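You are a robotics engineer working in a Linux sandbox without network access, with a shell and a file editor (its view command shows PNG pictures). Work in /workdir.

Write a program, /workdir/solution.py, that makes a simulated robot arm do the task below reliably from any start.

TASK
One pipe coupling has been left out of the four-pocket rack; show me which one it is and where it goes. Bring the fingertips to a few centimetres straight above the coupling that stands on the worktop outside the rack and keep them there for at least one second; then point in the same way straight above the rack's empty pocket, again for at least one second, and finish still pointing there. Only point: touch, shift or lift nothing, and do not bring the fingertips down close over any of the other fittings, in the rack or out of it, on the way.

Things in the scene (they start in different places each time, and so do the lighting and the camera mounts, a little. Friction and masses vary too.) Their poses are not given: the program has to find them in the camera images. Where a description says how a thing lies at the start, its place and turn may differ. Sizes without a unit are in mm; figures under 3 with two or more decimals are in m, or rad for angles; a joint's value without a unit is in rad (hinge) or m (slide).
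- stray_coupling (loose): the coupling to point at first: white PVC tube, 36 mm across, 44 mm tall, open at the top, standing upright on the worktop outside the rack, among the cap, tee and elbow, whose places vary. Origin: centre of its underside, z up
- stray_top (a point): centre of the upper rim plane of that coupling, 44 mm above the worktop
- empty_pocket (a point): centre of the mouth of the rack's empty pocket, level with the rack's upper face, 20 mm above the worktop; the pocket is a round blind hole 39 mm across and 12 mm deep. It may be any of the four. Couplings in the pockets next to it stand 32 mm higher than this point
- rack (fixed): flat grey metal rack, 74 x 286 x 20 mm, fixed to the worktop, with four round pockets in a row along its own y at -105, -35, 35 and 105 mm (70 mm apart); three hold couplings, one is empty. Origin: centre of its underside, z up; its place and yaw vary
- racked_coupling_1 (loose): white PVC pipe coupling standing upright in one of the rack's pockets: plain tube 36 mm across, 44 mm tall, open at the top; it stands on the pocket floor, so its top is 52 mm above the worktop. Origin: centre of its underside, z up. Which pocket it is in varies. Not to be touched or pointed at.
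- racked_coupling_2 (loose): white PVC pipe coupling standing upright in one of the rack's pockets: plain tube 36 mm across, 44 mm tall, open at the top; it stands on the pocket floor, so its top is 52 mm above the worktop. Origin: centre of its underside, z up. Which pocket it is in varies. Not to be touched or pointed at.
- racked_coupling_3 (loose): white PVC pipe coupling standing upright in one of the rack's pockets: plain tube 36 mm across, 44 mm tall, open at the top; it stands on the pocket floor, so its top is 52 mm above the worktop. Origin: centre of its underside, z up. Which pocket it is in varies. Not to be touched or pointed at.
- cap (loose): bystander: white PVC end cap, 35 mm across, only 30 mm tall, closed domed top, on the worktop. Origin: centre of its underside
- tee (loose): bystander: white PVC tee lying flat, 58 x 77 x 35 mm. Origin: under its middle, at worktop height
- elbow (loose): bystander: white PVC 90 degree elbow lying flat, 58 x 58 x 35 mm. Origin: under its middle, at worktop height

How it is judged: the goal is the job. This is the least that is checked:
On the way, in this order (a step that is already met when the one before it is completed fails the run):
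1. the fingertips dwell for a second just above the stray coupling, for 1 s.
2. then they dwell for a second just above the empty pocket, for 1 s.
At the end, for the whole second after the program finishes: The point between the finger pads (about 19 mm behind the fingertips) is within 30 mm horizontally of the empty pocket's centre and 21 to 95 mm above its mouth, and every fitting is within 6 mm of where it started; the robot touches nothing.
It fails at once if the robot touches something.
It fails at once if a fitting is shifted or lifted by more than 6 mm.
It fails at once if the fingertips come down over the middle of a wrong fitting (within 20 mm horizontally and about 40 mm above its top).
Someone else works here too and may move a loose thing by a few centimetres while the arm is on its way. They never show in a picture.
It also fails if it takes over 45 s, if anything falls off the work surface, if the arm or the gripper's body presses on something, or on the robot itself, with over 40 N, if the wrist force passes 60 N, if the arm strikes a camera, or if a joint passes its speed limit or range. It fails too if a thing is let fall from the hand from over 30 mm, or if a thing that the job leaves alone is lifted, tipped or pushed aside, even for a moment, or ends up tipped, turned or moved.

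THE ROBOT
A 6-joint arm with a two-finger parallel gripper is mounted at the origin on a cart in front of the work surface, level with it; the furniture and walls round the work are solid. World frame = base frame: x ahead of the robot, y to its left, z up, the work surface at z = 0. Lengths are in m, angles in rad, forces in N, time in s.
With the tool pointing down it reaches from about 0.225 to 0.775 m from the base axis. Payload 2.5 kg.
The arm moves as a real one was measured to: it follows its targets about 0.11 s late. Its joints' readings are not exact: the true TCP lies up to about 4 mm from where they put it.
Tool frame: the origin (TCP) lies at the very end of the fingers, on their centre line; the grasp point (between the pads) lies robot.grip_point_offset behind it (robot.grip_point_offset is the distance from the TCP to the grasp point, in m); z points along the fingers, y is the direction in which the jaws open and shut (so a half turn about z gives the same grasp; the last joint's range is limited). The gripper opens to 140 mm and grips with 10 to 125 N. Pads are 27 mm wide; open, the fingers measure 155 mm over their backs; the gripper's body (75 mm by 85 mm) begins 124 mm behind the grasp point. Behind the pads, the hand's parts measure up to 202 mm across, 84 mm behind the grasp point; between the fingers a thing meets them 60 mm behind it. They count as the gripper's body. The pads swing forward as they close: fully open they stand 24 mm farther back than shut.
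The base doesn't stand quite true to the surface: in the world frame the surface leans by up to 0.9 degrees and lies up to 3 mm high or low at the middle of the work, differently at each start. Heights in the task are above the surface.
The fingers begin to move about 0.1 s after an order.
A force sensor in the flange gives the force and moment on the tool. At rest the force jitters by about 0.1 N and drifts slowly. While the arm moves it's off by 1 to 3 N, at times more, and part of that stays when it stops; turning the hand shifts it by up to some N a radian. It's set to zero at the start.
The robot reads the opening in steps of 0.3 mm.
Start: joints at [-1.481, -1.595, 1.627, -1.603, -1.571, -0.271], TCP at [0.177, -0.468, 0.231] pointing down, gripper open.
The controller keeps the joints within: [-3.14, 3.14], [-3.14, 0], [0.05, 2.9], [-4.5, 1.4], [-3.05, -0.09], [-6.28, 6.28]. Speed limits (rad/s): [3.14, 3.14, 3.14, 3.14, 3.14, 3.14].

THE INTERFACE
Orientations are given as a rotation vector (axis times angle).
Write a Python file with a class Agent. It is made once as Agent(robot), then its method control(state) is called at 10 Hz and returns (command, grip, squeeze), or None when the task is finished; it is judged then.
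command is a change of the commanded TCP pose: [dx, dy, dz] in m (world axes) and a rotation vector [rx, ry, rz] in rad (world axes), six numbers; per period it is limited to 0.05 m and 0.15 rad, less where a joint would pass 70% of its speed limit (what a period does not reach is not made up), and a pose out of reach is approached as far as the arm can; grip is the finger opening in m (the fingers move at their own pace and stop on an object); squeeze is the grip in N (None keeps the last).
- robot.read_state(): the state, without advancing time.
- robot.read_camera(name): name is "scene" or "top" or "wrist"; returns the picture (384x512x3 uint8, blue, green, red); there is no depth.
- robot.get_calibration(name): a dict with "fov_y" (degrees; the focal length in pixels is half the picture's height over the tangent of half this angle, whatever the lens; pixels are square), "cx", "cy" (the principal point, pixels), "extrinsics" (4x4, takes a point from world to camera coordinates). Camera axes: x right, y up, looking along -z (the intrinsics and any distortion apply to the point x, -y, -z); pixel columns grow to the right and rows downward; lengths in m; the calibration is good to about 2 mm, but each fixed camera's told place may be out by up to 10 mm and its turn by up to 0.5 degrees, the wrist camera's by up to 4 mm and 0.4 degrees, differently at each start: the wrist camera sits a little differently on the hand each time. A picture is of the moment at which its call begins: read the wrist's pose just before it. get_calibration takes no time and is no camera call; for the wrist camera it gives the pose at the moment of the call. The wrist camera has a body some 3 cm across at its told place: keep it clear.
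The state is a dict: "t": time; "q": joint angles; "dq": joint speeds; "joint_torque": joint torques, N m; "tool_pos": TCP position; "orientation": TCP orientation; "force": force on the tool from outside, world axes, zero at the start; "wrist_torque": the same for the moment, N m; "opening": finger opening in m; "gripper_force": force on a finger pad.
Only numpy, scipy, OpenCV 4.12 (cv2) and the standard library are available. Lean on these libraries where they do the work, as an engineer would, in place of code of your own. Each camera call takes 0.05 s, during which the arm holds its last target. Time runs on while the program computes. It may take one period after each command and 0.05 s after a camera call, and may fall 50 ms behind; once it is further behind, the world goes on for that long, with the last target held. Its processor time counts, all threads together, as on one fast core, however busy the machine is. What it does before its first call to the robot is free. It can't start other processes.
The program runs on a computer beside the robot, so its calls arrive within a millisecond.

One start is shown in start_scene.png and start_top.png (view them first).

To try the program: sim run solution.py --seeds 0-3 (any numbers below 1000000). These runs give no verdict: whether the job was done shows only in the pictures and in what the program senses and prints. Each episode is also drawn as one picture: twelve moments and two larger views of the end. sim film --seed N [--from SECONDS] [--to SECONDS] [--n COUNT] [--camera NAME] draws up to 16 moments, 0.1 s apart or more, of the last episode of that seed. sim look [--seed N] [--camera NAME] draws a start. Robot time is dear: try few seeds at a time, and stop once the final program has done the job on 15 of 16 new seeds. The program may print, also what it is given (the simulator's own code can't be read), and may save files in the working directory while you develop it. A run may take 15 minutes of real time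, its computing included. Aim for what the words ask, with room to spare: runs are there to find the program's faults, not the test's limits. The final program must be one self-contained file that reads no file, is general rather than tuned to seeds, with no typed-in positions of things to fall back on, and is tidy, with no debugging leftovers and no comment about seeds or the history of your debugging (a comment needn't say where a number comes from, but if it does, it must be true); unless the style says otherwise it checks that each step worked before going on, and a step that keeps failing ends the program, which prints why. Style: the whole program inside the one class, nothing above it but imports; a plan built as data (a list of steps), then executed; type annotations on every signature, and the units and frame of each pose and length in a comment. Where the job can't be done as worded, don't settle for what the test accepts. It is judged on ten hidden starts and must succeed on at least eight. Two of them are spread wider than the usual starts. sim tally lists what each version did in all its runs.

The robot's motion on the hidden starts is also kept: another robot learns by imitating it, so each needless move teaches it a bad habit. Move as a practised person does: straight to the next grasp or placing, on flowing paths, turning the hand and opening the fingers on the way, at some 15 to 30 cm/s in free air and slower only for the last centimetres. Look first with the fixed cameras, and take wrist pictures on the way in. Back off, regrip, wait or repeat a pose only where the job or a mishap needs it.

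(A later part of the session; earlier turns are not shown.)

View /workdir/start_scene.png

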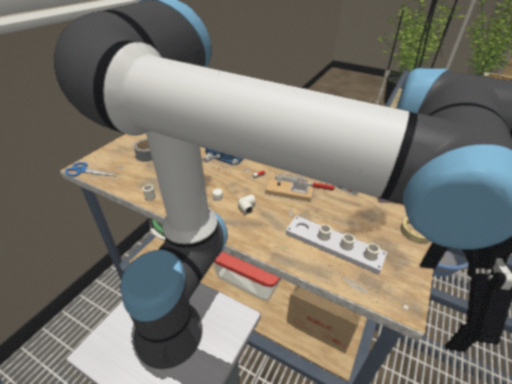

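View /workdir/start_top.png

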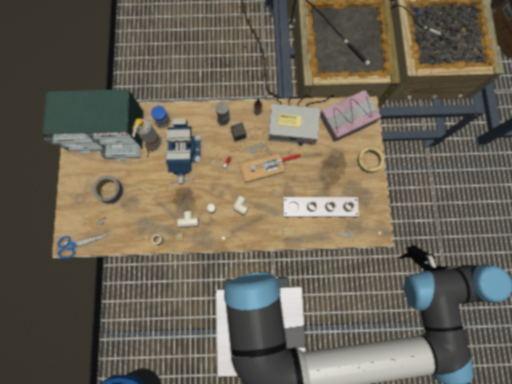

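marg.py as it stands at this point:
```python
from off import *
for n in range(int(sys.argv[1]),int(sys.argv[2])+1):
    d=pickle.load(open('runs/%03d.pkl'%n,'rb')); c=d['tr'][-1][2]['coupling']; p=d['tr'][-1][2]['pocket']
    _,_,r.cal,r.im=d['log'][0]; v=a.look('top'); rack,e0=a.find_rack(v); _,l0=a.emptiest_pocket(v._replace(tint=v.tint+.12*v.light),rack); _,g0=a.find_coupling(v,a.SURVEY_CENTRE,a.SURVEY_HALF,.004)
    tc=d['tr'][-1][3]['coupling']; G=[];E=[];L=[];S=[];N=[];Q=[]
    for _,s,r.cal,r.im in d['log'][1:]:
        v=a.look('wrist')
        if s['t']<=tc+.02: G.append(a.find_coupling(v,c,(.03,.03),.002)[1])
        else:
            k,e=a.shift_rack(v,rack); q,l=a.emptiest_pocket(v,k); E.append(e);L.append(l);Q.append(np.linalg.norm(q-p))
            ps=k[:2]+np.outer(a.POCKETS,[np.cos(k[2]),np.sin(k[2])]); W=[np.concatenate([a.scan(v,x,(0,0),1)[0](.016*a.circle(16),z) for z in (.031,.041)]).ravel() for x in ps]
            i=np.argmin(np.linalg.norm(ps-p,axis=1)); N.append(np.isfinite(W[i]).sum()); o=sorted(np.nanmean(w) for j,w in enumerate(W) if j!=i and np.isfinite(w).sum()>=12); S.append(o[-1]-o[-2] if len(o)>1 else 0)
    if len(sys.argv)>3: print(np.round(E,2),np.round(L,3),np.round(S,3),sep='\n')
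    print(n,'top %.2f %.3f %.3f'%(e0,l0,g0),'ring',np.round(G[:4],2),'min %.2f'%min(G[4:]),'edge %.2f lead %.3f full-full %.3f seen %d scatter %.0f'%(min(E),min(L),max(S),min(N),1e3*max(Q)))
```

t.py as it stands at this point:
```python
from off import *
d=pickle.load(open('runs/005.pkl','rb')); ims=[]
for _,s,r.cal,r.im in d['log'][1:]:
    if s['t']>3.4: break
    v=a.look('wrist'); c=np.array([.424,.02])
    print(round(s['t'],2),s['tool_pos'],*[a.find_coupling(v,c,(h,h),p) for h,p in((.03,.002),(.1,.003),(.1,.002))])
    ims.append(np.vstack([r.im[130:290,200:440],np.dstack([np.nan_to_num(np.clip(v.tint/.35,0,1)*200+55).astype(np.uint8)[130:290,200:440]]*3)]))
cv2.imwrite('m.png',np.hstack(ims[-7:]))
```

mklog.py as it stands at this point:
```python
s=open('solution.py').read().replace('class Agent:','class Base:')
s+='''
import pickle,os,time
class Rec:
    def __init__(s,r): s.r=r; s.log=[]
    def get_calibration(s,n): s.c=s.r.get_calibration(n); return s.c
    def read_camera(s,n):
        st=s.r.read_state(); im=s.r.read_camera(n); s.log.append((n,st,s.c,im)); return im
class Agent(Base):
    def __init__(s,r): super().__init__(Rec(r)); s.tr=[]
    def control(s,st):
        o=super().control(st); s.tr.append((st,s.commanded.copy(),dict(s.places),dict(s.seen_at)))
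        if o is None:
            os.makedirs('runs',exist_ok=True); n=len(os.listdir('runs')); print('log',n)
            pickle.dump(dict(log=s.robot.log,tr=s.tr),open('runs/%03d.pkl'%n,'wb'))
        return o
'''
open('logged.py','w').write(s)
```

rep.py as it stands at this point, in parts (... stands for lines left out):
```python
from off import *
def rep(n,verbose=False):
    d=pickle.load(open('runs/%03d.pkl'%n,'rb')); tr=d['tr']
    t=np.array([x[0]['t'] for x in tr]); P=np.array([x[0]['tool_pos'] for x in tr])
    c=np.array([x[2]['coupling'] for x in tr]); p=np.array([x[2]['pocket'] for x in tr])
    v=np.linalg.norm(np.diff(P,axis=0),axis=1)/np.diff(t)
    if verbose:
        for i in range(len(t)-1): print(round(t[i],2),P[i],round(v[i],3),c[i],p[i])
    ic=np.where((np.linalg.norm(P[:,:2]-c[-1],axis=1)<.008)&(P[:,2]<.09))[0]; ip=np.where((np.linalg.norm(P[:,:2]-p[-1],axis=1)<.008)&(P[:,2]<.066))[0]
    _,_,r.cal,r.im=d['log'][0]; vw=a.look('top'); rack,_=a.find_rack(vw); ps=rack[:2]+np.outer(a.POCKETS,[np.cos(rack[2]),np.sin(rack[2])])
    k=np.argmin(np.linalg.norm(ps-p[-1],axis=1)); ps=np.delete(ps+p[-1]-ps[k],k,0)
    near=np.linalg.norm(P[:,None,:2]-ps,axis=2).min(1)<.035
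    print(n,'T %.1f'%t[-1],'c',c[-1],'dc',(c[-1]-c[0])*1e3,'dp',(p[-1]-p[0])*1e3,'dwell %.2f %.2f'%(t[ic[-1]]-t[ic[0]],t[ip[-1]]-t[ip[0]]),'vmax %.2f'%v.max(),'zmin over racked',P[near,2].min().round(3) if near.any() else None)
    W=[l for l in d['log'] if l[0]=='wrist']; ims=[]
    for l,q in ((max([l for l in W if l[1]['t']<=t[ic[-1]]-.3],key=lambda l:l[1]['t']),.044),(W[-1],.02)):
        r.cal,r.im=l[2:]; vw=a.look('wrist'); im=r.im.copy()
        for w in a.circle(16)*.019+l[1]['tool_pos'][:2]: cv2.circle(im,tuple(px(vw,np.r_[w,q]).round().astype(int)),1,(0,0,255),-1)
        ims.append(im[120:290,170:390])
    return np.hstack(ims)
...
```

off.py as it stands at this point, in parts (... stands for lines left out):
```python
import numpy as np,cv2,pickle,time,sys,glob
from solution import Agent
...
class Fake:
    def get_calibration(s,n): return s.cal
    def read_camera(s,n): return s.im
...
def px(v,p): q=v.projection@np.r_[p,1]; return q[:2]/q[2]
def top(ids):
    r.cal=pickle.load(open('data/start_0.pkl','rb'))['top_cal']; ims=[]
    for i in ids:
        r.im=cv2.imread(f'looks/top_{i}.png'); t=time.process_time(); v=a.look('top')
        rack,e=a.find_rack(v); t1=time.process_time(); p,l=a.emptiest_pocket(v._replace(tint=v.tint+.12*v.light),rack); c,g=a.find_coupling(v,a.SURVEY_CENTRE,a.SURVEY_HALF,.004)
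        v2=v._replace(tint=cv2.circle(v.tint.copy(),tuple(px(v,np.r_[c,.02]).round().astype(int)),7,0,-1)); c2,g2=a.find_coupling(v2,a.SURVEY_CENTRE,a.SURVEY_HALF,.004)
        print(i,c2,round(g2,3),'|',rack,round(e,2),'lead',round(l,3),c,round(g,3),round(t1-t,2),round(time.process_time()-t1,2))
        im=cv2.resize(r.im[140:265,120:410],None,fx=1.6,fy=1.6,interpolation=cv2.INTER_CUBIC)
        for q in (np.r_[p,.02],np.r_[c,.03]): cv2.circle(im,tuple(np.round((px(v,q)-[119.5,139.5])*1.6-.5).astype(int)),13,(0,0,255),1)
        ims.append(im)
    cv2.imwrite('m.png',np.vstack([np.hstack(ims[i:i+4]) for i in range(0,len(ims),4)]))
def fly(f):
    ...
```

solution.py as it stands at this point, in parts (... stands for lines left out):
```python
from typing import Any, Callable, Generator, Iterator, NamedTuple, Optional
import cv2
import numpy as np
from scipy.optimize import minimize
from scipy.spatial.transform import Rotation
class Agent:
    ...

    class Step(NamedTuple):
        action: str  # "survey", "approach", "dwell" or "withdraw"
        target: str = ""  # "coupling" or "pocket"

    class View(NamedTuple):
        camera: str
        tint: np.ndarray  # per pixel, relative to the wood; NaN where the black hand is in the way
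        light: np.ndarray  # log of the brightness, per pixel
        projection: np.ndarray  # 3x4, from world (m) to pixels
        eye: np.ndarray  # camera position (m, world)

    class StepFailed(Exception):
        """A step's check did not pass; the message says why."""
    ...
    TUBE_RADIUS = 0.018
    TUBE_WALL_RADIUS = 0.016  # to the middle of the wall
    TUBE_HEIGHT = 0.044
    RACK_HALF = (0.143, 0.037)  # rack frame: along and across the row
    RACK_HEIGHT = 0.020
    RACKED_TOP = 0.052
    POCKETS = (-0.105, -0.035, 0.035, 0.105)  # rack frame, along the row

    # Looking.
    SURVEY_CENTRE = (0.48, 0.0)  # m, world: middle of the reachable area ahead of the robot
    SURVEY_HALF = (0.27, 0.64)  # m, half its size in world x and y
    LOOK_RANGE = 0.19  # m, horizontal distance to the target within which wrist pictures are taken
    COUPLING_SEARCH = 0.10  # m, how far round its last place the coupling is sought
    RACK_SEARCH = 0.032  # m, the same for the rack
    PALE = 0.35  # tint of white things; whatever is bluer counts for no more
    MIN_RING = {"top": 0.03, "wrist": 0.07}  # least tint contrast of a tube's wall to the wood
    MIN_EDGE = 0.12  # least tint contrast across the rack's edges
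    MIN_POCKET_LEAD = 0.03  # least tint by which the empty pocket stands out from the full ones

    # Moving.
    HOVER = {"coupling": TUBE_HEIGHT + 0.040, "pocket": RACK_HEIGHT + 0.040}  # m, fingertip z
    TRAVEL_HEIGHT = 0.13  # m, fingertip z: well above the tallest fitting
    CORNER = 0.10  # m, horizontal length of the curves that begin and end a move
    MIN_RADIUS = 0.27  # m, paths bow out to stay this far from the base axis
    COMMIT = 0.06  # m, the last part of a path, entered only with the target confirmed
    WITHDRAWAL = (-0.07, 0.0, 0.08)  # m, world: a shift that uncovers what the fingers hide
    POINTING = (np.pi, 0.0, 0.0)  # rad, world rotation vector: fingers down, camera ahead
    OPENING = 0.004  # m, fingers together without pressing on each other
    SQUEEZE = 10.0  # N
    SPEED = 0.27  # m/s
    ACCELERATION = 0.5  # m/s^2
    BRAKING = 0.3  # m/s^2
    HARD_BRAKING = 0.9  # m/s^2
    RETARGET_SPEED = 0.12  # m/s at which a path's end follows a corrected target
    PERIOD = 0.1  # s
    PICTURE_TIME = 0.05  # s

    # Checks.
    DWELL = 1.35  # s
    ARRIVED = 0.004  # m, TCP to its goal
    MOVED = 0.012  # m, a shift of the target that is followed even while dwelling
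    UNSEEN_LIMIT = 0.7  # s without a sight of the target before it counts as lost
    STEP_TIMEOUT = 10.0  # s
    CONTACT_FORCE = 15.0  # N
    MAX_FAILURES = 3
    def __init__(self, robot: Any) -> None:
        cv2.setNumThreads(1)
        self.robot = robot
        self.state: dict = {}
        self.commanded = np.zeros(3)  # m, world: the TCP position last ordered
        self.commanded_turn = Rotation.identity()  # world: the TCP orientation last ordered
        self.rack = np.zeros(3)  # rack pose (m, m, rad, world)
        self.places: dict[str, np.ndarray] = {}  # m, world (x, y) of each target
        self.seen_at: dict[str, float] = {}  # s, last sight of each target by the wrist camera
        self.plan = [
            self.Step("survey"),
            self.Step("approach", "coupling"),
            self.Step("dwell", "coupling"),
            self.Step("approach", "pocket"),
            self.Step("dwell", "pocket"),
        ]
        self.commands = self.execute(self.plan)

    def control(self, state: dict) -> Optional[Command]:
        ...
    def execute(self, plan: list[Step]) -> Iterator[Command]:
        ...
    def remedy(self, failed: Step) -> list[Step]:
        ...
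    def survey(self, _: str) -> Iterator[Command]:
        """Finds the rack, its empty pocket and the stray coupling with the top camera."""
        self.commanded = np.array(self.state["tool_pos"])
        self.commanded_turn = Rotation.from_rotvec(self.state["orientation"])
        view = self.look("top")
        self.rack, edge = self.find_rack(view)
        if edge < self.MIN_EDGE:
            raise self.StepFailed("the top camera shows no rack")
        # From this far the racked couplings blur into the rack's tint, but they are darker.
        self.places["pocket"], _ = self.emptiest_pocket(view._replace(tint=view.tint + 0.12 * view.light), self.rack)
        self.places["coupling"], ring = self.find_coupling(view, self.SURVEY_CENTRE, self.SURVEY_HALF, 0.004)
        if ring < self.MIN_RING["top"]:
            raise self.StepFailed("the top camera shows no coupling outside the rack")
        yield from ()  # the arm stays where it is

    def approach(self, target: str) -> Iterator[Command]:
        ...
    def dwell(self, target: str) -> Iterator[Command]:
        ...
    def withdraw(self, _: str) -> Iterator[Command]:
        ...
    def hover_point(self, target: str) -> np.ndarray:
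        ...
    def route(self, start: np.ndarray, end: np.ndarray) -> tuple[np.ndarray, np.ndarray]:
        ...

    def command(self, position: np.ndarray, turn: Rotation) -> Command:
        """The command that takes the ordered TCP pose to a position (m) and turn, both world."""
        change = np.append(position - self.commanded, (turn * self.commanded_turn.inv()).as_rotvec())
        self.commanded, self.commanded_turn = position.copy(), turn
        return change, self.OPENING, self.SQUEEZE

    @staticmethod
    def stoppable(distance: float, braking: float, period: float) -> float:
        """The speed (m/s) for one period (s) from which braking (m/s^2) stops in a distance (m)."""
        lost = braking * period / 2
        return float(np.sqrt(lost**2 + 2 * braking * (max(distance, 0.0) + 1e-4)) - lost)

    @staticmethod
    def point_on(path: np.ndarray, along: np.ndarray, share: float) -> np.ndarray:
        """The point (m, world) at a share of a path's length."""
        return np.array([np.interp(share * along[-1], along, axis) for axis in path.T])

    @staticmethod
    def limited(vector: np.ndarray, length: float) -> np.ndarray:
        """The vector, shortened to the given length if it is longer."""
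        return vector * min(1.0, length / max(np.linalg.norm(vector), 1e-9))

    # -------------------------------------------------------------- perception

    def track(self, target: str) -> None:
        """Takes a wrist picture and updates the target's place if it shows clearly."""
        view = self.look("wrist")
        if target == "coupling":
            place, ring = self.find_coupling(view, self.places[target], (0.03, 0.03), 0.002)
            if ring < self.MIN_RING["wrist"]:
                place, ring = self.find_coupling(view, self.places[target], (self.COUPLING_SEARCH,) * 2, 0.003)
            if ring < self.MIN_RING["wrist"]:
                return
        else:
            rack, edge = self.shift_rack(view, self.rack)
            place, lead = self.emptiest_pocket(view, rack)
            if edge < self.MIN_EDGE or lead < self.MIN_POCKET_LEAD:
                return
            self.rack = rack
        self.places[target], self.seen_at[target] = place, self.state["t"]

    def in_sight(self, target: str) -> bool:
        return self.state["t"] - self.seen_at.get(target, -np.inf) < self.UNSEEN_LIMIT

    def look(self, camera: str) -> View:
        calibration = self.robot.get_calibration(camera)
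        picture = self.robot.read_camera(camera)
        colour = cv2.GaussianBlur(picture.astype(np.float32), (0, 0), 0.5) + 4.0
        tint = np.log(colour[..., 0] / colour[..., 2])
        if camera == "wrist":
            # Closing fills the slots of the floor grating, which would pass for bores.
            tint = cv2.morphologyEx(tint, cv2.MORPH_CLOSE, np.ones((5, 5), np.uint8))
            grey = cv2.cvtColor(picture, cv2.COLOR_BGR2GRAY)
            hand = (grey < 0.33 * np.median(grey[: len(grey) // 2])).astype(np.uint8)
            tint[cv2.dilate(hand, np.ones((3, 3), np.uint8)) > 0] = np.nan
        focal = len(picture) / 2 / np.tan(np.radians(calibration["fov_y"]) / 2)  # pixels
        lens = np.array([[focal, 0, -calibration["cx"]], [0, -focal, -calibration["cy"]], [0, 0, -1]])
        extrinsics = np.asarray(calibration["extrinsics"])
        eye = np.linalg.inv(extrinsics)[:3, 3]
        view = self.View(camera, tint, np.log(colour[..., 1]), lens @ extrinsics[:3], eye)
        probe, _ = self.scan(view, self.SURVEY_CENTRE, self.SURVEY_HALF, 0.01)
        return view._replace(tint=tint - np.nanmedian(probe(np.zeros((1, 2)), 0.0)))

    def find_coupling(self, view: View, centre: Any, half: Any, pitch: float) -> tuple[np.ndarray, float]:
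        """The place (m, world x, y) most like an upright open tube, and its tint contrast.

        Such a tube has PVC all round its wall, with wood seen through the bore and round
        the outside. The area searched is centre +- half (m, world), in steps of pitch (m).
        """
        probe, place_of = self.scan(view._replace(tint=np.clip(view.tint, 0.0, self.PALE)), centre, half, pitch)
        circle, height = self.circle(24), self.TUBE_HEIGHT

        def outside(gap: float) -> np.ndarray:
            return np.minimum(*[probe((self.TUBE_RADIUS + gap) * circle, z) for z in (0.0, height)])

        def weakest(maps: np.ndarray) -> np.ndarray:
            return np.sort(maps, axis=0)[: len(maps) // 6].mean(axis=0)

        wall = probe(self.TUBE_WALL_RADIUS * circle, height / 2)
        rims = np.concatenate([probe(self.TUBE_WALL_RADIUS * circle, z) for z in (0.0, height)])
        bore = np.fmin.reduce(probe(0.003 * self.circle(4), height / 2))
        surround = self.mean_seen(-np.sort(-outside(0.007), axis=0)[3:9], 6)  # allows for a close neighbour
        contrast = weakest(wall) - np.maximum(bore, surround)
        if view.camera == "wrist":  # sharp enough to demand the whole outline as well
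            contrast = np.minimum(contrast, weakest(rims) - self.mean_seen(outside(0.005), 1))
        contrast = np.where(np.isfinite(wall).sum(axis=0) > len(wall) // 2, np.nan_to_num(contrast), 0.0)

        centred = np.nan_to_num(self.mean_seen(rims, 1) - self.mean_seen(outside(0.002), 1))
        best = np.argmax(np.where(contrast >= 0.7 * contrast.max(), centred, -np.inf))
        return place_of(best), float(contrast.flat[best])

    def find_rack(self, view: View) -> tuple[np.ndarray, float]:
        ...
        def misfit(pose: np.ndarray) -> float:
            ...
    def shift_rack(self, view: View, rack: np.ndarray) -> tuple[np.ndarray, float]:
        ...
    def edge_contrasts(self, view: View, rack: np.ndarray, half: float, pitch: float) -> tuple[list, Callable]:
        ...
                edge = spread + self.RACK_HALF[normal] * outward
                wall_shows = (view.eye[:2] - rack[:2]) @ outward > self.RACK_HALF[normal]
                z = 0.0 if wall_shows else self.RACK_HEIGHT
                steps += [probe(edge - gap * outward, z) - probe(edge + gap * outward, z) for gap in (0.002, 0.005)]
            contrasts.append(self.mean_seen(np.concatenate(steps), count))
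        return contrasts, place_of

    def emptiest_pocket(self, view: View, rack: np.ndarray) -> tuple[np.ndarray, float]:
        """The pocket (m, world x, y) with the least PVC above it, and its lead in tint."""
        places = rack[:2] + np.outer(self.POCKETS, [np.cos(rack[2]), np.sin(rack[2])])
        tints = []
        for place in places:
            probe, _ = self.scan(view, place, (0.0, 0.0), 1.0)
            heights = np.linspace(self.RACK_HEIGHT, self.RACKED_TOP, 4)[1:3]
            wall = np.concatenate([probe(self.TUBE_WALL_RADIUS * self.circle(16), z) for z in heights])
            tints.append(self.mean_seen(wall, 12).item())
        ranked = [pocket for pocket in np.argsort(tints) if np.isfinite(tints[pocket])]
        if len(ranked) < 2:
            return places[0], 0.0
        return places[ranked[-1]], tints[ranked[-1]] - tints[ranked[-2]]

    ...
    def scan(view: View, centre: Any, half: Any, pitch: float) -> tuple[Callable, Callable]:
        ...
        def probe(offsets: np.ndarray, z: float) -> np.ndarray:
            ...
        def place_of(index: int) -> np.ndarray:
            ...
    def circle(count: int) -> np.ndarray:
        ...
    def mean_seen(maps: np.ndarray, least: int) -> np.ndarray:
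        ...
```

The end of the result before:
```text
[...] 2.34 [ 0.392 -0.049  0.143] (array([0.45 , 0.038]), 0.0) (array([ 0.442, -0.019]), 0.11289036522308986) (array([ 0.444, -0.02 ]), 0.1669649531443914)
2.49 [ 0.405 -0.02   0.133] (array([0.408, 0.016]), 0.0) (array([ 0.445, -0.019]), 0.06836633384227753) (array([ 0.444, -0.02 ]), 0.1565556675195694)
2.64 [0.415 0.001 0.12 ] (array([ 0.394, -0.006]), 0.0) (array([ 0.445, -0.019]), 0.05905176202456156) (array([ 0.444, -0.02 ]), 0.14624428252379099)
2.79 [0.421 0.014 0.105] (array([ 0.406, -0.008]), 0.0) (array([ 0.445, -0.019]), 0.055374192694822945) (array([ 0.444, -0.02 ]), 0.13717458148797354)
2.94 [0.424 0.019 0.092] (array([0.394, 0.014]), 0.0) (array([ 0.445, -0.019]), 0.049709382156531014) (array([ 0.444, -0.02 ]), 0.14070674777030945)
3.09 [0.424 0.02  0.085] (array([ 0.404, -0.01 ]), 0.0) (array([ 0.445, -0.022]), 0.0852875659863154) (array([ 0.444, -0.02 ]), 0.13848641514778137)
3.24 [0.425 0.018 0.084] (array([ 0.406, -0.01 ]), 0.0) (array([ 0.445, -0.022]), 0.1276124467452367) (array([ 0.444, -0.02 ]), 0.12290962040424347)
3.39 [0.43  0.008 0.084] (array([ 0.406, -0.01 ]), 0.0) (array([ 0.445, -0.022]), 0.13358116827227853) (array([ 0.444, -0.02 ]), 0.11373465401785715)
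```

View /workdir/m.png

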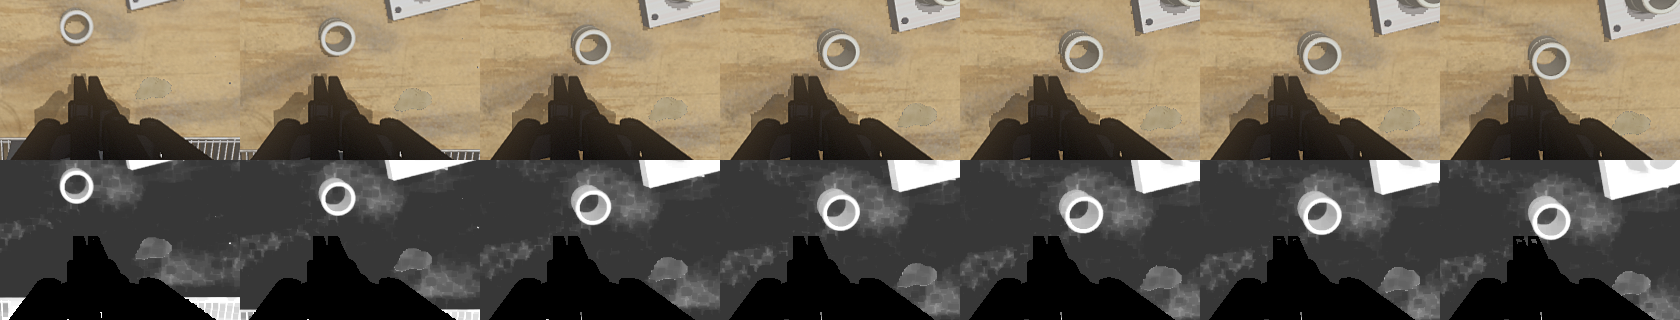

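```bash
cd /workdir; python3 - <<'E'
s=open('solution.py').read()
def rep(a,b):
    global s
    assert s.count(a)==1,a
    s=s.replace(a,b)
i=s.index("            place, ring = self.find_coupling(view, self.places[target], (0.03"); j=s.index("        else:\n            rack, edge")
s=s[:i]+'''            for reach in self.COUPLING_SEARCH:
                place, _ = self.find_coupling(view, self.places[target], (reach, reach), 0.002)
                place, ring = self.find_coupling(view, place, (0.003, 0.003), 0.001)
                if ring >= self.MIN_RING["wrist"]:
                    break
            else:
                return
'''+s[j:]
rep("COUPLING_SEARCH = 0.10  # m, how far round its last place the coupling is sought","COUPLING_SEARCH = (0.03, 0.10)  # m, how far round its last place it is sought: near, then far")
rep("# m, the same for the rack","# m, how far round its last place the rack is sought")
rep('''        """The command that takes the ordered TCP pose to a position (m) and turn, both world."""
        change = np.append(position - self.commanded, (turn * self.commanded_turn.inv()).as_rotvec())
        self.commanded, self.commanded_turn = position.copy(), turn
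''','''        """The command that takes the ordered TCP pose towards a position (m) and turn, both world."""
        shift = self.limited(position - self.commanded, self.MAX_STEP)
        change = np.append(shift, (turn * self.commanded_turn.inv()).as_rotvec())
        self.commanded, self.commanded_turn = self.commanded + shift, turn
''')
rep('''    PERIOD = 0.1 ''','''    MAX_STEP = 0.044  # m per command, within the controller's limit
    PERIOD = 0.1 ''')
open('solution.py','w').write(s)
E
python3 t.py >/dev/null; python3 - <<'E'
from off import *
d=pickle.load(open('runs/005.pkl','rb'))
for _,s,r.cal,r.im in d['log'][1:10]:
    a.state=s; a.places['coupling']=np.array([.424,.02]); t=time.process_time(); a.track('coupling'); print(a.places['coupling'],round(time.process_time()-t,3))
E
python3 mklog.py; sim run logged.py --seeds 100-107 | grep -v drawn
```

```text
[ 0.443 -0.019] 0.037
[ 0.443 -0.019] 0.032
[ 0.443 -0.019] 0.033
[ 0.443 -0.02 ] 0.033
[ 0.444 -0.02 ] 0.032
[ 0.444 -0.02 ] 0.033
[ 0.444 -0.02 ] 0.032
[ 0.444 -0.02 ] 0.034
[ 0.444 -0.02 ] 0.035
seed 100: ran (9.16 s, 0.16 s of it while the program computed)
  peaks (forces smoothed over 0.04 s; joint_speed as a share of its limit): {'wrist_N': 3.58, 'joint_speed': 0.27}
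  printed:
    Done: pointed at the stray coupling, now pointing at the empty pocket.
    log 10
seed 101: ran (10.11 s, 0.16 s of it while the program computed)
  peaks (forces smoothed over 0.04 s; joint_speed as a share of its limit): {'wrist_N': 3.27, 'joint_speed': 0.27}
  printed:
    Done: pointed at the stray coupling, now pointing at the empty pocket.
    log 8
seed 102: ran (10.22 s, 0.17 s of it while the program computed)
  peaks (forces smoothed over 0.04 s; joint_speed as a share of its limit): {'wrist_N': 3.41, 'joint_speed': 0.26}
  printed:
    Done: pointed at the stray coupling, now pointing at the empty pocket.
    log 7
seed 103: ran (11.85 s, 0.15 s of it while the program computed)
  peaks (forces smoothed over 0.04 s; joint_speed as a share of its limit): {'wrist_N': 3.63, 'joint_speed': 0.33}
  printed:
    Done: pointed at the stray coupling, now pointing at the empty pocket.
    log 9
seed 104: ran (10.43 s, 0.13 s of it while the program computed)
  peaks (forces smoothed over 0.04 s; joint_speed as a share of its limit): {'wrist_N': 3.33, 'joint_speed': 0.3}
  printed:
    Done: pointed at the stray coupling, now pointing at the empty pocket.
    log 11
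seed 105: ran (12.03 s, 0.18 s of it while the program computed)
  peaks (forces smoothed over 0.04 s; joint_speed as a share of its limit): {'wrist_N': 3.62, 'joint_speed': 0.28}
  printed:
    Done: pointed at the stray coupling, now pointing at the empty pocket.
    log 14
seed 106: ran (11.02 s, 0.17 s of it while the program computed)
  peaks (forces smoothed over 0.04 s; joint_speed as a share of its limit): {'wrist_N': 3.43, 'joint_speed': 0.3}
  printed:
    Step 'dwell coupling' failed: the coupling is no longer in sight.
    Step 'dwell coupling' failed: the coupling is no longer in sight.
    Step 'dwell coupling' failed: the coupling is no longer in sight.
    Stopped after 3 failed steps.
    log 12
seed 107: ran (9.75 s, 0.15 s of it while the program computed)
  peaks (forces smoothed over 0.04 s; joint_speed as a share of its limit): {'wrist_N': 3.43, 'joint_speed': 0.28}
  printed:
    Done: pointed at the stray coupling, now pointing at the empty pocket.
    log 13
8 run
```

```bash
cd /workdir; cat > t.py <<'E'
from off import *
d=pickle.load(open('runs/%03d.pkl'%int(sys.argv[1]),'rb')); ims=[]; c=d['tr'][-1][2]['coupling']
for _,s,r.cal,r.im in d['log'][1:15]:
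    v=a.look('wrist'); g=cv2.cvtColor(r.im,6)
    print(round(s['t'],2),s['tool_pos'],*a.find_coupling(v,c,(.01,.01),.001),np.median(g[:192]),g[214:250:8,276])
    ims.append(cv2.resize(np.vstack([r.im[150:270,220:340],np.dstack([np.nan_to_num(np.clip(v.tint/.35,0,1)*200+55).astype(np.uint8)[150:270,220:340]]*3)]),None,fx=2.5,fy=2.5))
cv2.imwrite('m2.png',np.hstack(ims[2::2]))
E
python3 t.py 12; python3 marg.py 7 11; python3 marg.py 13 14; python3 rep.py 7 11
```

View /workdir/m2.png

```text
2.72 [0.342 0.091 0.157] [0.389 0.289] -0.19479402899742126 182.0 [83 84 74 62 47]
2.87 [0.351 0.123 0.153] [0.398 0.3  ] 0.16349045435587564 180.0 [93 95 82 70 54]
3.02 [0.362 0.161 0.148] [0.398 0.299] 0.1617428312699 179.0 [93 97 86 72 55]
3.17 [0.372 0.202 0.142] [0.398 0.299] 0.15819662809371948 178.0 [90 93 82 70 56]
3.32 [0.382 0.238 0.135] [0.398 0.299] 0.15884148329496384 174.0 [88 93 84 70 59]
3.47 [0.389 0.267 0.125] [0.398 0.299] 0.1498210777839025 173.0 [87 92 84 71 55]
3.62 [0.395 0.286 0.112] [0.399 0.299] 0.16474242508411407 173.0 [84 90 82 69 57]
3.77 [0.397 0.296 0.098] [0.399 0.299] 0.06921698898077011 173.0 [81 88 80 66 54]
3.92 [0.398 0.298 0.088] [0.399 0.3  ] 0.0179033155242602 173.0 [84 88 81 69 56]
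4.07 [0.399 0.299 0.084] [0.4   0.298] 0.0009078681468963623 173.0 [87 91 84 70 58]
4.22 [0.399 0.299 0.084] [0.4   0.298] 0.0048860019693772 173.0 [88 92 83 70 59]
4.37 [0.399 0.299 0.084] [0.4   0.298] 0.0012571709230542183 173.0 [87 91 83 71 58]
5.52 [0.336 0.299 0.16 ] [0.398 0.299] 0.18019431022306284 185.0 [90 92 80 64 51]
5.67 [0.332 0.299 0.163] [0.398 0.299] 0.18311098093787828 186.0 [89 90 80 66 54]
7 top 0.23 0.130 0.128 ring [0.09 0.11 0.2  0.2 ] min 0.15 edge 0.18 lead 0.062 full-full 0.039 seen 19 scatter 8
8 top 0.22 0.060 0.197 ring [0.01 0.17 0.18 0.17] min 0.13 edge 0.33 lead 0.000 full-full 0.006 seen 21 scatter 208
9 top 0.24 0.032 0.151 ring [0.09 0.06 0.06 0.08] min 0.09 edge 0.19 lead 0.047 full-full 0.022 seen 20 scatter 4
10 top 0.23 0.084 0.153 ring [0.04 0.16 0.14 0.15] min 0.14 edge 0.28 lead 0.089 full-full 0.025 seen 22 scatter 3
11 top 0.24 0.093 0.175 ring [0.12 0.13 0.14 0.17] min 0.19 edge 0.25 lead 0.078 full-full 0.009 seen 31 scatter 2
13 top 0.26 0.068 0.232 ring [0.2  0.24 0.25 0.21] min 0.21 edge 0.27 lead 0.066 full-full 0.027 seen 20 scatter 4
14 top 0.24 0.040 0.103 ring [0.11 0.18 0.18 0.18] min 0.15 edge 0.32 lead 0.086 full-full 0.009 seen 19 scatter 3
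7 T 8.9 c [0.446 0.099] dc [-10.  -5.] dp [ -8. -12.] dwell 1.85 1.65 vmax 0.28 zmin over racked 0.124
8 T 8.8 c [0.448 0.225] dc [-4.  1.] dp [-4.  2.] dwell 1.70 1.50 vmax 0.27 zmin over racked None
9 T 10.6 c [0.358 0.321] dc [ -6. -23.] dp [ -4. -20.] dwell 1.70 1.65 vmax 0.29 zmin over racked 0.123
10 T 7.9 c [ 0.478 -0.044] dc [-2. 16.] dp [ 0. 14.] dwell 1.70 1.65 vmax 0.29 zmin over racked 0.123
11 T 9.1 c [0.393 0.257] dc [ 9. -3.] dp [ 8. -4.] dwell 1.70 1.65 vmax 0.27 zmin over racked 0.124
```

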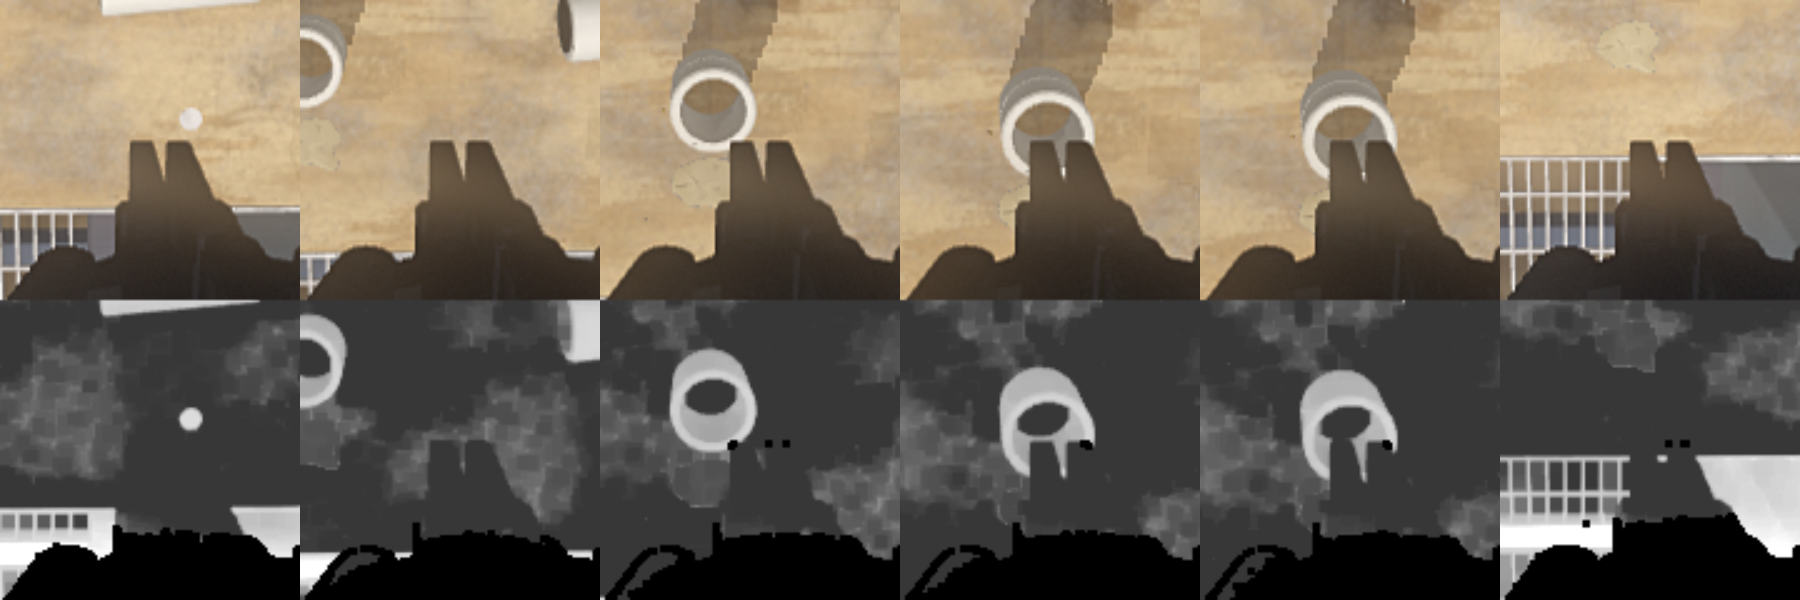

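```bash
cd /workdir; cat > t2.py <<'E'
from off import *
from scipy.spatial.transform import Rotation as R
ims=[]
for n in (0,1,2,3,7,8,9,12,13,14,5,6):
    d=pickle.load(open('runs/%03d.pkl'%n,'rb')); _,s,r.cal,r.im=d['log'][3]; a.state=s; v=a.look('wrist'); im=cv2.resize(r.im,None,fx=2,fy=2)
    for part in (((0,.011,.009),(.065,.0135,.017)),((.06,.0135,.035),(.14,.02,.065))):
        P=np.array([[i*x,j*y,-z] for z,x,y in part for i in(-1,1) for j in(-1,1)]); W=R.from_rotvec(s['orientation']).apply(P)+s['tool_pos']
        cv2.polylines(im,[cv2.convexHull(np.array([px(v,w)*2 for w in W]).round().astype(np.int32))],True,(0,0,255),1)
    ims.append(im[380:700,330:800])
cv2.imwrite('m.png',np.vstack([np.hstack(ims[i:i+4]) for i in (0,4,8)]))
E
python3 t2.py
```

View /workdir/m.png

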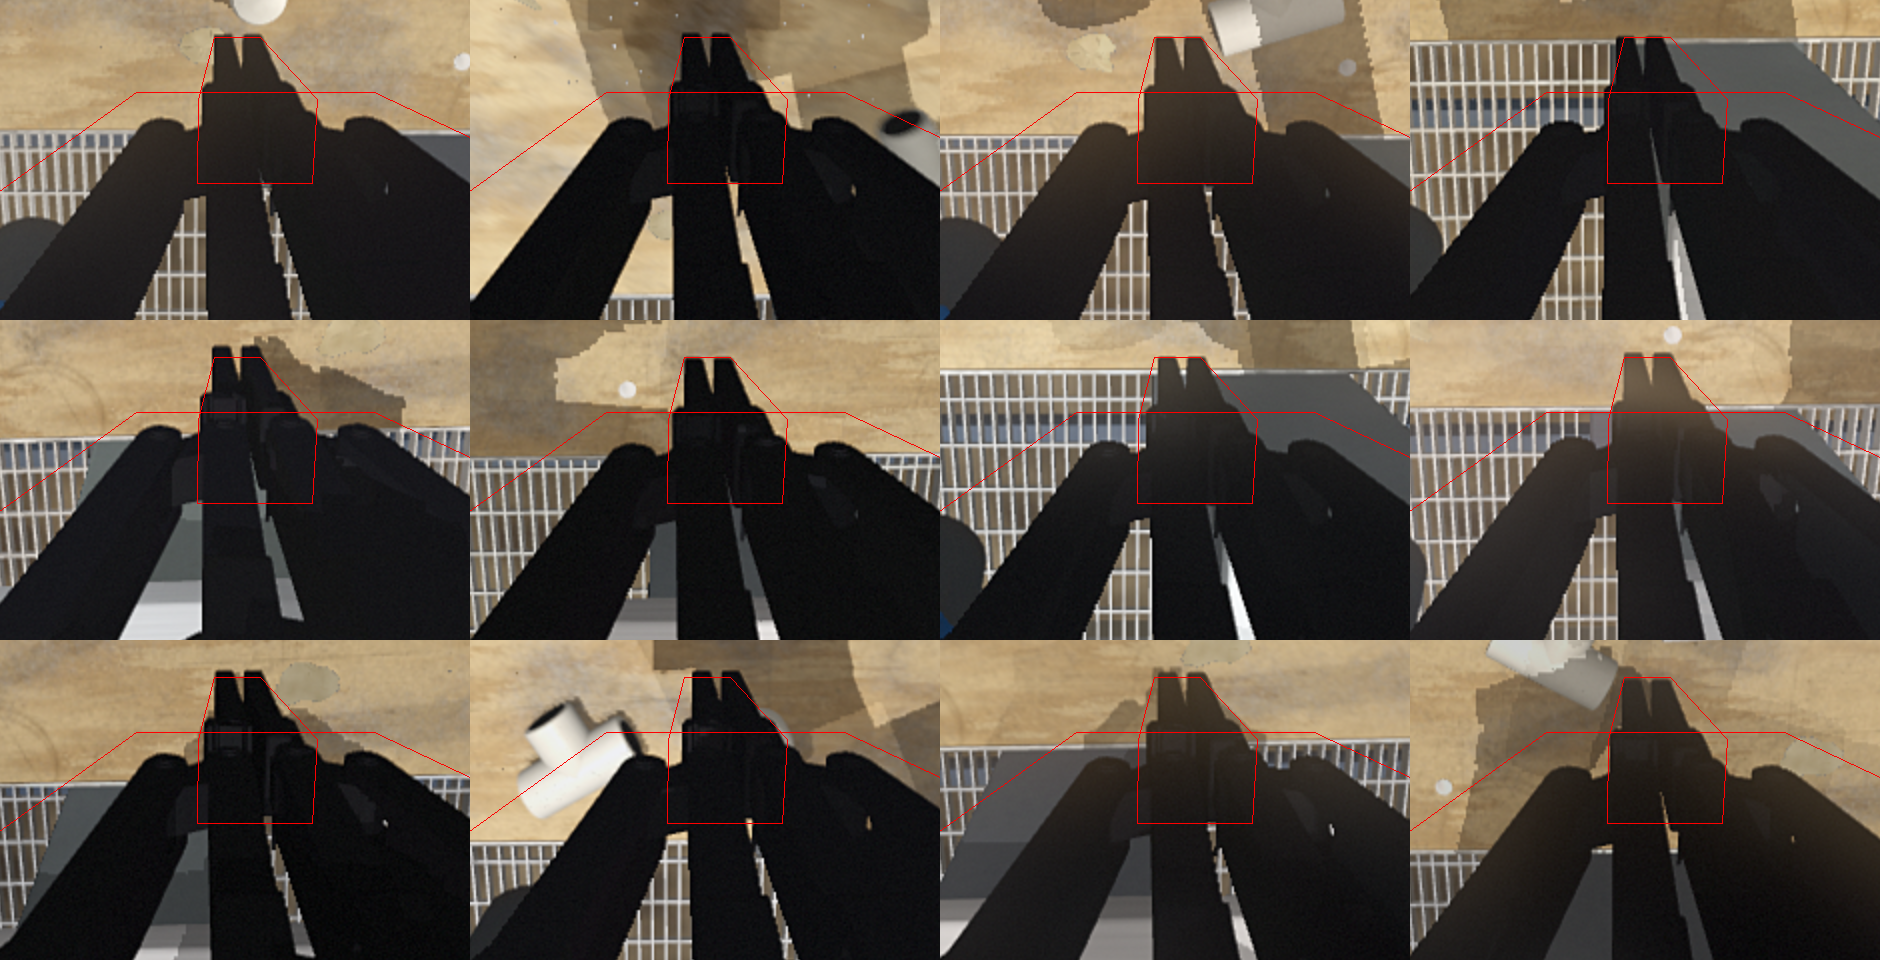

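```bash
cd /workdir; python3 - <<'E'
s=open('solution.py').read()
def rep(a,b):
    global s
    assert s.count(a)==1,a
    s=s.replace(a,b)
i=s.index("    def look("); j=s.index("    def find_coupling")
s=s[:i]+'''    def look(self, camera: str) -> View:
        """Takes a picture and turns it into a tint map with its projection."""
        state, calibration = self.robot.read_state(), self.robot.get_calibration(camera)
        colour = cv2.GaussianBlur(self.robot.read_camera(camera).astype(np.float32), (0, 0), 0.5) + 4.0
        focal = len(colour) / 2 / np.tan(np.radians(calibration["fov_y"]) / 2)  # pixels
        lens = np.array([[focal, 0, -calibration["cx"]], [0, -focal, -calibration["cy"]], [0, 0, -1]])
        extrinsics = np.asarray(calibration["extrinsics"])
        projection = lens @ extrinsics[:3]
        tint, light = np.log(colour[..., 0] / colour[..., 2]), np.log(colour[..., 1])
        if camera == "wrist":
            # Closing fills the slots of the floor grating, which would pass for bores.
            tint = cv2.morphologyEx(tint, cv2.MORPH_CLOSE, np.ones((5, 5), np.uint8))
            tint[self.hand_mask(state, projection, light)] = np.nan
        view = self.View(camera, tint, light, projection, np.linalg.inv(extrinsics)[:3, 3])
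        probe, _ = self.scan(view, self.SURVEY_CENTRE, self.SURVEY_HALF, 0.01)
        return view._replace(tint=tint - np.nanmedian(probe(np.zeros((1, 2)), 0.0)))

    def hand_mask(self, state: dict, projection: np.ndarray, light: np.ndarray) -> np.ndarray:
        """The wrist picture's pixels that lie near the shut hand's outline or are nearly black."""
        mask = np.zeros(light.shape, np.uint8)
        for part in self.HAND_PARTS:
            corners = [(i * x, j * y, z) for x, y, z in part for i in (-1, 1) for j in (-1, 1)]  # m, tool frame
            world = Rotation.from_rotvec(state["orientation"]).apply(corners) + state["tool_pos"]
            pixels = cv2.perspectiveTransform(world[None], projection)
            cv2.fillConvexPoly(mask, cv2.convexHull(np.round(pixels).astype(np.int32)), 1)
        mask = cv2.dilate(mask, np.ones((11, 11), np.uint8))  # the camera's told pose is inexact
        return (mask > 0) | (light < np.median(light[: len(light) // 2]) + np.log(0.25))

'''+s[j:]
rep('''    # Looking.
''','''    # The shut fingers and their linkage, each as two sections (half x, half y, z; m, tool frame).
    HAND_PARTS = (((0.011, 0.009, 0.0), (0.0135, 0.017, -0.065)), ((0.012, 0.040, -0.078), (0.02, 0.05, -0.14)))

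    # Looking.
''')
rep("NaN where the black hand is in the way","NaN where the hand is in the way")
rep("> len(wall) // 2","> len(wall) // 3")
rep("probe(0.003 * self.circle(4)","probe(0.004 * self.circle(4)")
i=s.index("    def emptiest_pocket"); j=s.index("    @staticmethod\n    def scan")
s=s[:i]+'''    def pocket_places(self) -> np.ndarray:
        """The centres (m, world x, y) of the four pockets."""
        return self.rack[:2] + np.outer(self.POCKETS, [np.cos(self.rack[2]), np.sin(self.rack[2])])

    def pocket_fillings(self, view: View) -> np.ndarray:
        """Per pocket, how far the tint where a tube would stand is below the rack's beside it.

        It is near zero for an empty pocket and NaN for a hidden one.
        """
        fillings, circle = [], self.circle(24)
        for place in self.pocket_places():
            probe, _ = self.scan(view, place, (0.0, 0.0), 1.0)
            wall = np.concatenate([probe(self.TUBE_WALL_RADIUS * circle, z) for z in (0.024, 0.036)])
            beside = -np.sort(-probe(0.028 * circle, self.RACK_HEIGHT), axis=0)[2:9]  # the part no tube covers
            fillings.append((self.mean_seen(beside, 4) - self.mean_seen(wall, 14)).item())
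        return np.array(fillings)

'''+s[j:]
rep('''        self.places["pocket"], _ = self.emptiest_pocket(view._replace(tint=view.tint + 0.12 * view.light), self.rack)
''','''        self.fillings = self.pocket_fillings(view._replace(tint=view.tint + 0.12 * view.light))
        self.places["pocket"] = self.pocket_places()[np.argmin(self.fillings)]
''')
rep('''        self.places: dict''','''        self.fillings = np.zeros(4)  # per pocket, the running evidence that it holds a coupling
        self.places: dict''')
i=s.index("    def track("); j=s.index("    def in_sight")
s=s[:i]+'''    def track(self, target: str) -> None:
        """Takes a wrist picture and updates the target's place if it shows clearly."""
        locate = self.locate_coupling if target == "coupling" else self.locate_pocket
        place = locate(self.look("wrist"))
        if place is not None:
            self.places[target], self.seen_at[target] = place, self.state["t"]

    def locate_coupling(self, view: View) -> Optional[np.ndarray]:
        """The stray coupling's place (m, world x, y) in a wrist picture, if it shows."""
        for reach in self.COUPLING_SEARCH:
            place, _ = self.find_coupling(view, self.places["coupling"], (reach, reach), 0.002)
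            place, ring = self.find_coupling(view, place, (0.003, 0.003), 0.001)
            if ring >= self.MIN_RING["wrist"]:
                return place
        return None

    def locate_pocket(self, view: View) -> Optional[np.ndarray]:
        """The empty pocket's place (m, world x, y), if the rack shows and one pocket stands out."""
        rack, edge = self.shift_rack(view, self.rack)
        if edge < self.MIN_EDGE:
            return None
        self.rack = rack
        self.fillings += 0.5 * np.nan_to_num(self.pocket_fillings(view) - self.fillings)
        emptiest, second = np.argsort(self.fillings)[:2]
        if self.fillings[second] - self.fillings[emptiest] < self.MIN_POCKET_LEAD:
            return None
        return self.pocket_places()[emptiest]

'''+s[j:]
rep("MIN_POCKET_LEAD = 0.03","MIN_POCKET_LEAD = 0.02")
open('solution.py','w').write(s)
s=open('off.py').read()
s=s.replace("    def read_camera","    def read_state(s): return getattr(s,'st',None)\n    def read_camera")
open('off.py','w').write(s)
s=open('mklog.py').read()
s=s.replace("    def read_camera","    def read_state(s): return s.r.read_state()\n    def read_camera")
open('mklog.py','w').write(s)
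s=open('rep.py').read()
s=s.replace("r.cal,r.im=l[2:]","r.st,r.cal,r.im=l[1:]")
open('rep.py','w').write(s)
E
cat > marg.py <<'E'
from off import *
for n in range(int(sys.argv[1]),int(sys.argv[2])+1):
    d=pickle.load(open('runs/%03d.pkl'%n,'rb')); c=d['tr'][-1][2]['coupling']; p=d['tr'][-1][2]['pocket']
    _,a.state,r.cal,r.im=d['log'][0]; list(a.survey('')); v=a.look('top'); _,g0=a.find_coupling(v,a.SURVEY_CENTRE,a.SURVEY_HALF,.004)
    f0=np.sort(a.fillings); i=np.argmin(np.linalg.norm(a.pocket_places()-p,axis=1)); ok=np.argmin(a.fillings)==i
    tc=d['tr'][-1][3]['coupling']; G=[];F=[0];E=[];L=[];Q=[];FI=[]
    for _,r.st,r.cal,r.im in d['log'][1:]:
        v=a.look('wrist')
        if r.st['t']<=tc+.02 or 'pocket' not in d['tr'][-1][3]:
            q,g=a.find_coupling(v,c,(.005,.005),.001); G.append(g)
            if len(G)%2:
                v2=v._replace(tint=cv2.circle(v.tint.copy(),tuple(px(v,np.r_[q,.02]).round().astype(int)),26,0,-1)); F.append(a.find_coupling(v2,q,(.16,.16),.002)[1])
        else:
            e=a.shift_rack(v,a.rack)[1]; E.append(e); q=a.locate_pocket(v)
            if e>a.MIN_EDGE: FI.append(a.pocket_fillings(v)); o=np.sort(a.fillings); L.append(o[1]-o[0])
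            if q is not None: Q.append(np.linalg.norm(q-p))
    print(n,'top',ok,f0[:2],'%.2f'%g0,'ring',np.round(G[:3],2),'min %.2f false %.2f'%(min(G[3:]),max(F)),end=' ')
    if E: FI=np.array(FI); print('edge rej',[k for k,e in enumerate(E) if e<.12],'min %.2f lead %.3f empty<%.3f full>%.3f nan %d scatter %.0f'%(min(E[3:]),min(L),np.nanmax(FI[:,i]),np.nanmin(np.delete(FI,i,1)),np.isnan(FI[:,i]).sum(),1e3*max(Q)))
    else: print()
E
python3 marg.py 0 14; python3 - <<'E'
from off import *
r.cal=pickle.load(open('data/start_0.pkl','rb'))['top_cal']; a.state=dict(tool_pos=np.zeros(3),orientation=np.zeros(3))
for i in range(40):
    r.im=cv2.imread(f'looks/top_{i}.png'); list(a.survey('')); o=np.sort(a.fillings); v=a.look('top'); print(i,3-np.argmin(a.fillings),'%.3f'%(o[1]-o[0]),a.places['coupling'],'%.2f'%a.find_coupling(v,a.SURVEY_CENTRE,a.SURVEY_HALF,.004)[1],end=' | ' if i%4<3 else '\n')
E
```

```text
0 top True [0.031 0.102] 0.09 ring [0.02 0.18 0.17] min 0.16 false 0.04 edge rej [] min 0.25 lead 0.068 empty<0.006 full>0.070 nan 0 scatter 2
1 top True [0.007 0.04 ] 0.17 ring [0.14 0.15 0.15] min 0.14 false 0.10 edge rej [0, 1] min 0.27 lead 0.038 empty<0.004 full>0.065 nan 0 scatter 3
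2 top True [0.011 0.145] 0.17 ring [0.17 0.17 0.17] min 0.17 false 0.01 edge rej [] min 0.29 lead 0.108 empty<0.004 full>0.103 nan 0 scatter 3
3 top True [0.01  0.124] 0.14 ring [-0.24  0.19  0.21] min 0.19 false 0.06 edge rej [] min 0.27 lead 0.106 empty<0.005 full>0.099 nan 0 scatter 4
4 top True [0.014 0.081] 0.18 ring [ 0.   -0.27  0.14] min 0.20 false 0.01 edge rej [] min 0.30 lead 0.022 empty<0.001 full>0.005 nan 0 scatter 2
5 top True [0.023 0.094] 0.21 ring [0.11 0.12 0.16] min 0.14 false 0.02 edge rej [] min 0.26 lead 0.052 empty<0.009 full>0.059 nan 0 scatter 2
6 top True [0.012 0.079] 0.19 ring [0.02 0.2  0.21] min 0.00 false 0.01 edge rej [] min 0.27 lead 0.071 empty<0.011 full>0.077 nan 0 scatter 0
7 top True [0.014 0.147] 0.12 ring [0.07 0.19 0.2 ] min 0.20 false 0.01 edge rej [] min 0.19 lead 0.079 empty<0.001 full>0.077 nan 0 scatter 8
8 top True [0.021 0.086] 0.20 ring [0.01 0.22 0.19] min 0.20 false 0.01 edge rej [] min 0.34 lead 0.069 empty<0.004 full>0.070 nan 0 scatter 3
9 top True [0.002 0.036] 0.15 ring [0.08 0.09 0.08] min 0.08 false 0.06 edge rej [] min 0.20 lead 0.036 empty<0.004 full>0.057 nan 0 scatter 4
10 top True [0.02  0.135] 0.15 ring [0.04 0.15 0.15] min 0.16 false 0.06 edge rej [] min 0.28 lead 0.106 empty<0.003 full>0.101 nan 0 scatter 3
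11 top True [0.002 0.097] 0.17 ring [0.11 0.2  0.19] min 0.20 false 0.05 edge rej [] min 0.24 lead 0.076 empty<0.002 full>0.074 nan 0 scatter 4
12 top True [0.008 0.113] 0.12 ring [-0.16  0.16  0.16] min 0.15 false 0.06 
13 top True [0.023 0.094] 0.23 ring [0.22 0.24 0.25] min 0.24 false 0.01 edge rej [] min 0.27 lead 0.080 empty<0.016 full>0.083 nan 0 scatter 4
14 top True [-0.001  0.043] 0.10 ring [0.1  0.17 0.17] min 0.18 false 0.02 edge rej [] min 0.31 lead 0.056 empty<0.001 full>0.086 nan 0 scatter 3
0 3 0.079 [0.476 0.244] 0.11 | 1 0 0.111 [0.54  0.156] 0.15 | 2 3 0.112 [0.488 0.176] 0.14 | 3 2 0.065 [0.448 0.184] 0.13
4 0 0.062 [0.384 0.16 ] 0.24 | 5 1 0.103 [0.344 0.264] 0.23 | 6 3 0.064 [0.532 0.36 ] 0.16 | 7 2 0.069 [0.536 0.112] 0.20
8 2 0.124 [0.404 0.404] 0.25 | 9 3 0.077 [ 0.456 -0.016] 0.19 | 10 2 0.110 [0.34  0.344] 0.12 | 11 0 0.097 [0.456 0.236] 0.15
12 1 0.041 [0.448 0.368] 0.17 | 13 3 0.088 [0.5   0.052] 0.13 | 14 2 0.134 [0.436 0.388] 0.14 | 15 2 0.058 [0.388 0.452] 0.20
16 1 0.075 [0.512 0.136] 0.20 | 17 0 0.101 [0.468 0.088] 0.18 | 18 2 0.089 [0.432 0.132] 0.14 | 19 2 0.101 [ 0.528 -0.032] 0.17
20 3 0.081 [0.444 0.448] 0.09 | 21 3 0.048 [0.476 0.096] 0.17 | 22 2 0.078 [0.444 0.104] 0.25 | 23 3 0.086 [0.42  0.384] 0.12
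24 1 0.076 [ 0.468 -0.052] 0.17 | 25 2 0.086 [0.504 0.1  ] 0.12 | 26 2 0.087 [0.584 0.192] 0.12 | 27 3 0.081 [0.472 0.48 ] 0.17
28 1 0.052 [0.416 0.168] 0.19 | 29 2 0.086 [0.444 0.116] 0.13 | 30 3 0.101 [0.448 0.344] 0.13 | 31 0 0.095 [0.44  0.104] 0.24
32 2 0.031 [0.564 0.42 ] 0.14 | 33 2 0.060 [0.424 0.088] 0.17 | 34 2 0.110 [0.512 0.168] 0.17 | 35 2 0.101 [ 0.48  -0.028] 0.17
36 3 0.079 [0.456 0.172] 0.20 | 37 3 0.063 [0.36  0.364] 0.21 | 38 0 0.077 [0.396 0.224] 0.19 | 39 0 0.096 [0.444 0.328] 0.21
```

```bash
cd /workdir; cat > t3.py <<'E'
from off import *
def tile(v,p,txt):
    p=tuple(px(v,p)); A=cv2.getRectSubPix(r.im,(100,100),p); B=cv2.getRectSubPix(np.nan_to_num(np.clip(v.tint/.6,0,1)*200+55).astype(np.uint8),(100,100),p)
    return cv2.putText(cv2.resize(np.vstack([A,np.dstack([B]*3)]),None,fx=2.5,fy=2.5),txt,(0,20),0,.7,(0,0,255),2)
o=[]
for n in (9,1,4):
    d=pickle.load(open('runs/%03d.pkl'%n,'rb')); c=d['tr'][-1][2]['coupling']; p=d['tr'][-1][2]['pocket']
    _,a.state,r.cal,r.im=d['log'][0]; list(a.survey('')); tc=d['tr'][-1][3]['coupling']
    for k,(_,r.st,r.cal,r.im) in enumerate(d['log'][1:]):
        v=a.look('wrist')
        if r.st['t']<=tc+.02:
            q,g=a.find_coupling(v,c,(.005,.005),.001)
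            if n==9 and k in(1,3,5,12): o.append(tile(v,np.r_[q,.02],'9: %.2f'%g))
            if n==1:
                v2=v._replace(tint=cv2.circle(v.tint.copy(),tuple(px(v,np.r_[q,.02]).round().astype(int)),26,0,-1)); q,g=a.find_coupling(v2,q,(.16,.16),.002)
                if g>.06: o.append(tile(v,np.r_[q,.02],'1: %.2f k%d'%(g,k)))
        elif n==4:
            a.locate_pocket(v); f=a.pocket_fillings(v); j=np.argsort(f)[1]
            if f[j]<.04: print(f); o.append(tile(v,np.r_[a.pocket_places()[j],.02],'4: %.3f'%f[j]))
cv2.imwrite('m.png',np.hstack(o[:8]))
E
python3 t3.py
```

View /workdir/m.png

```text
[0.    0.006 0.079 0.097]
[0.    0.005 0.076 0.095]
[0.    0.019 0.084 0.097]
```

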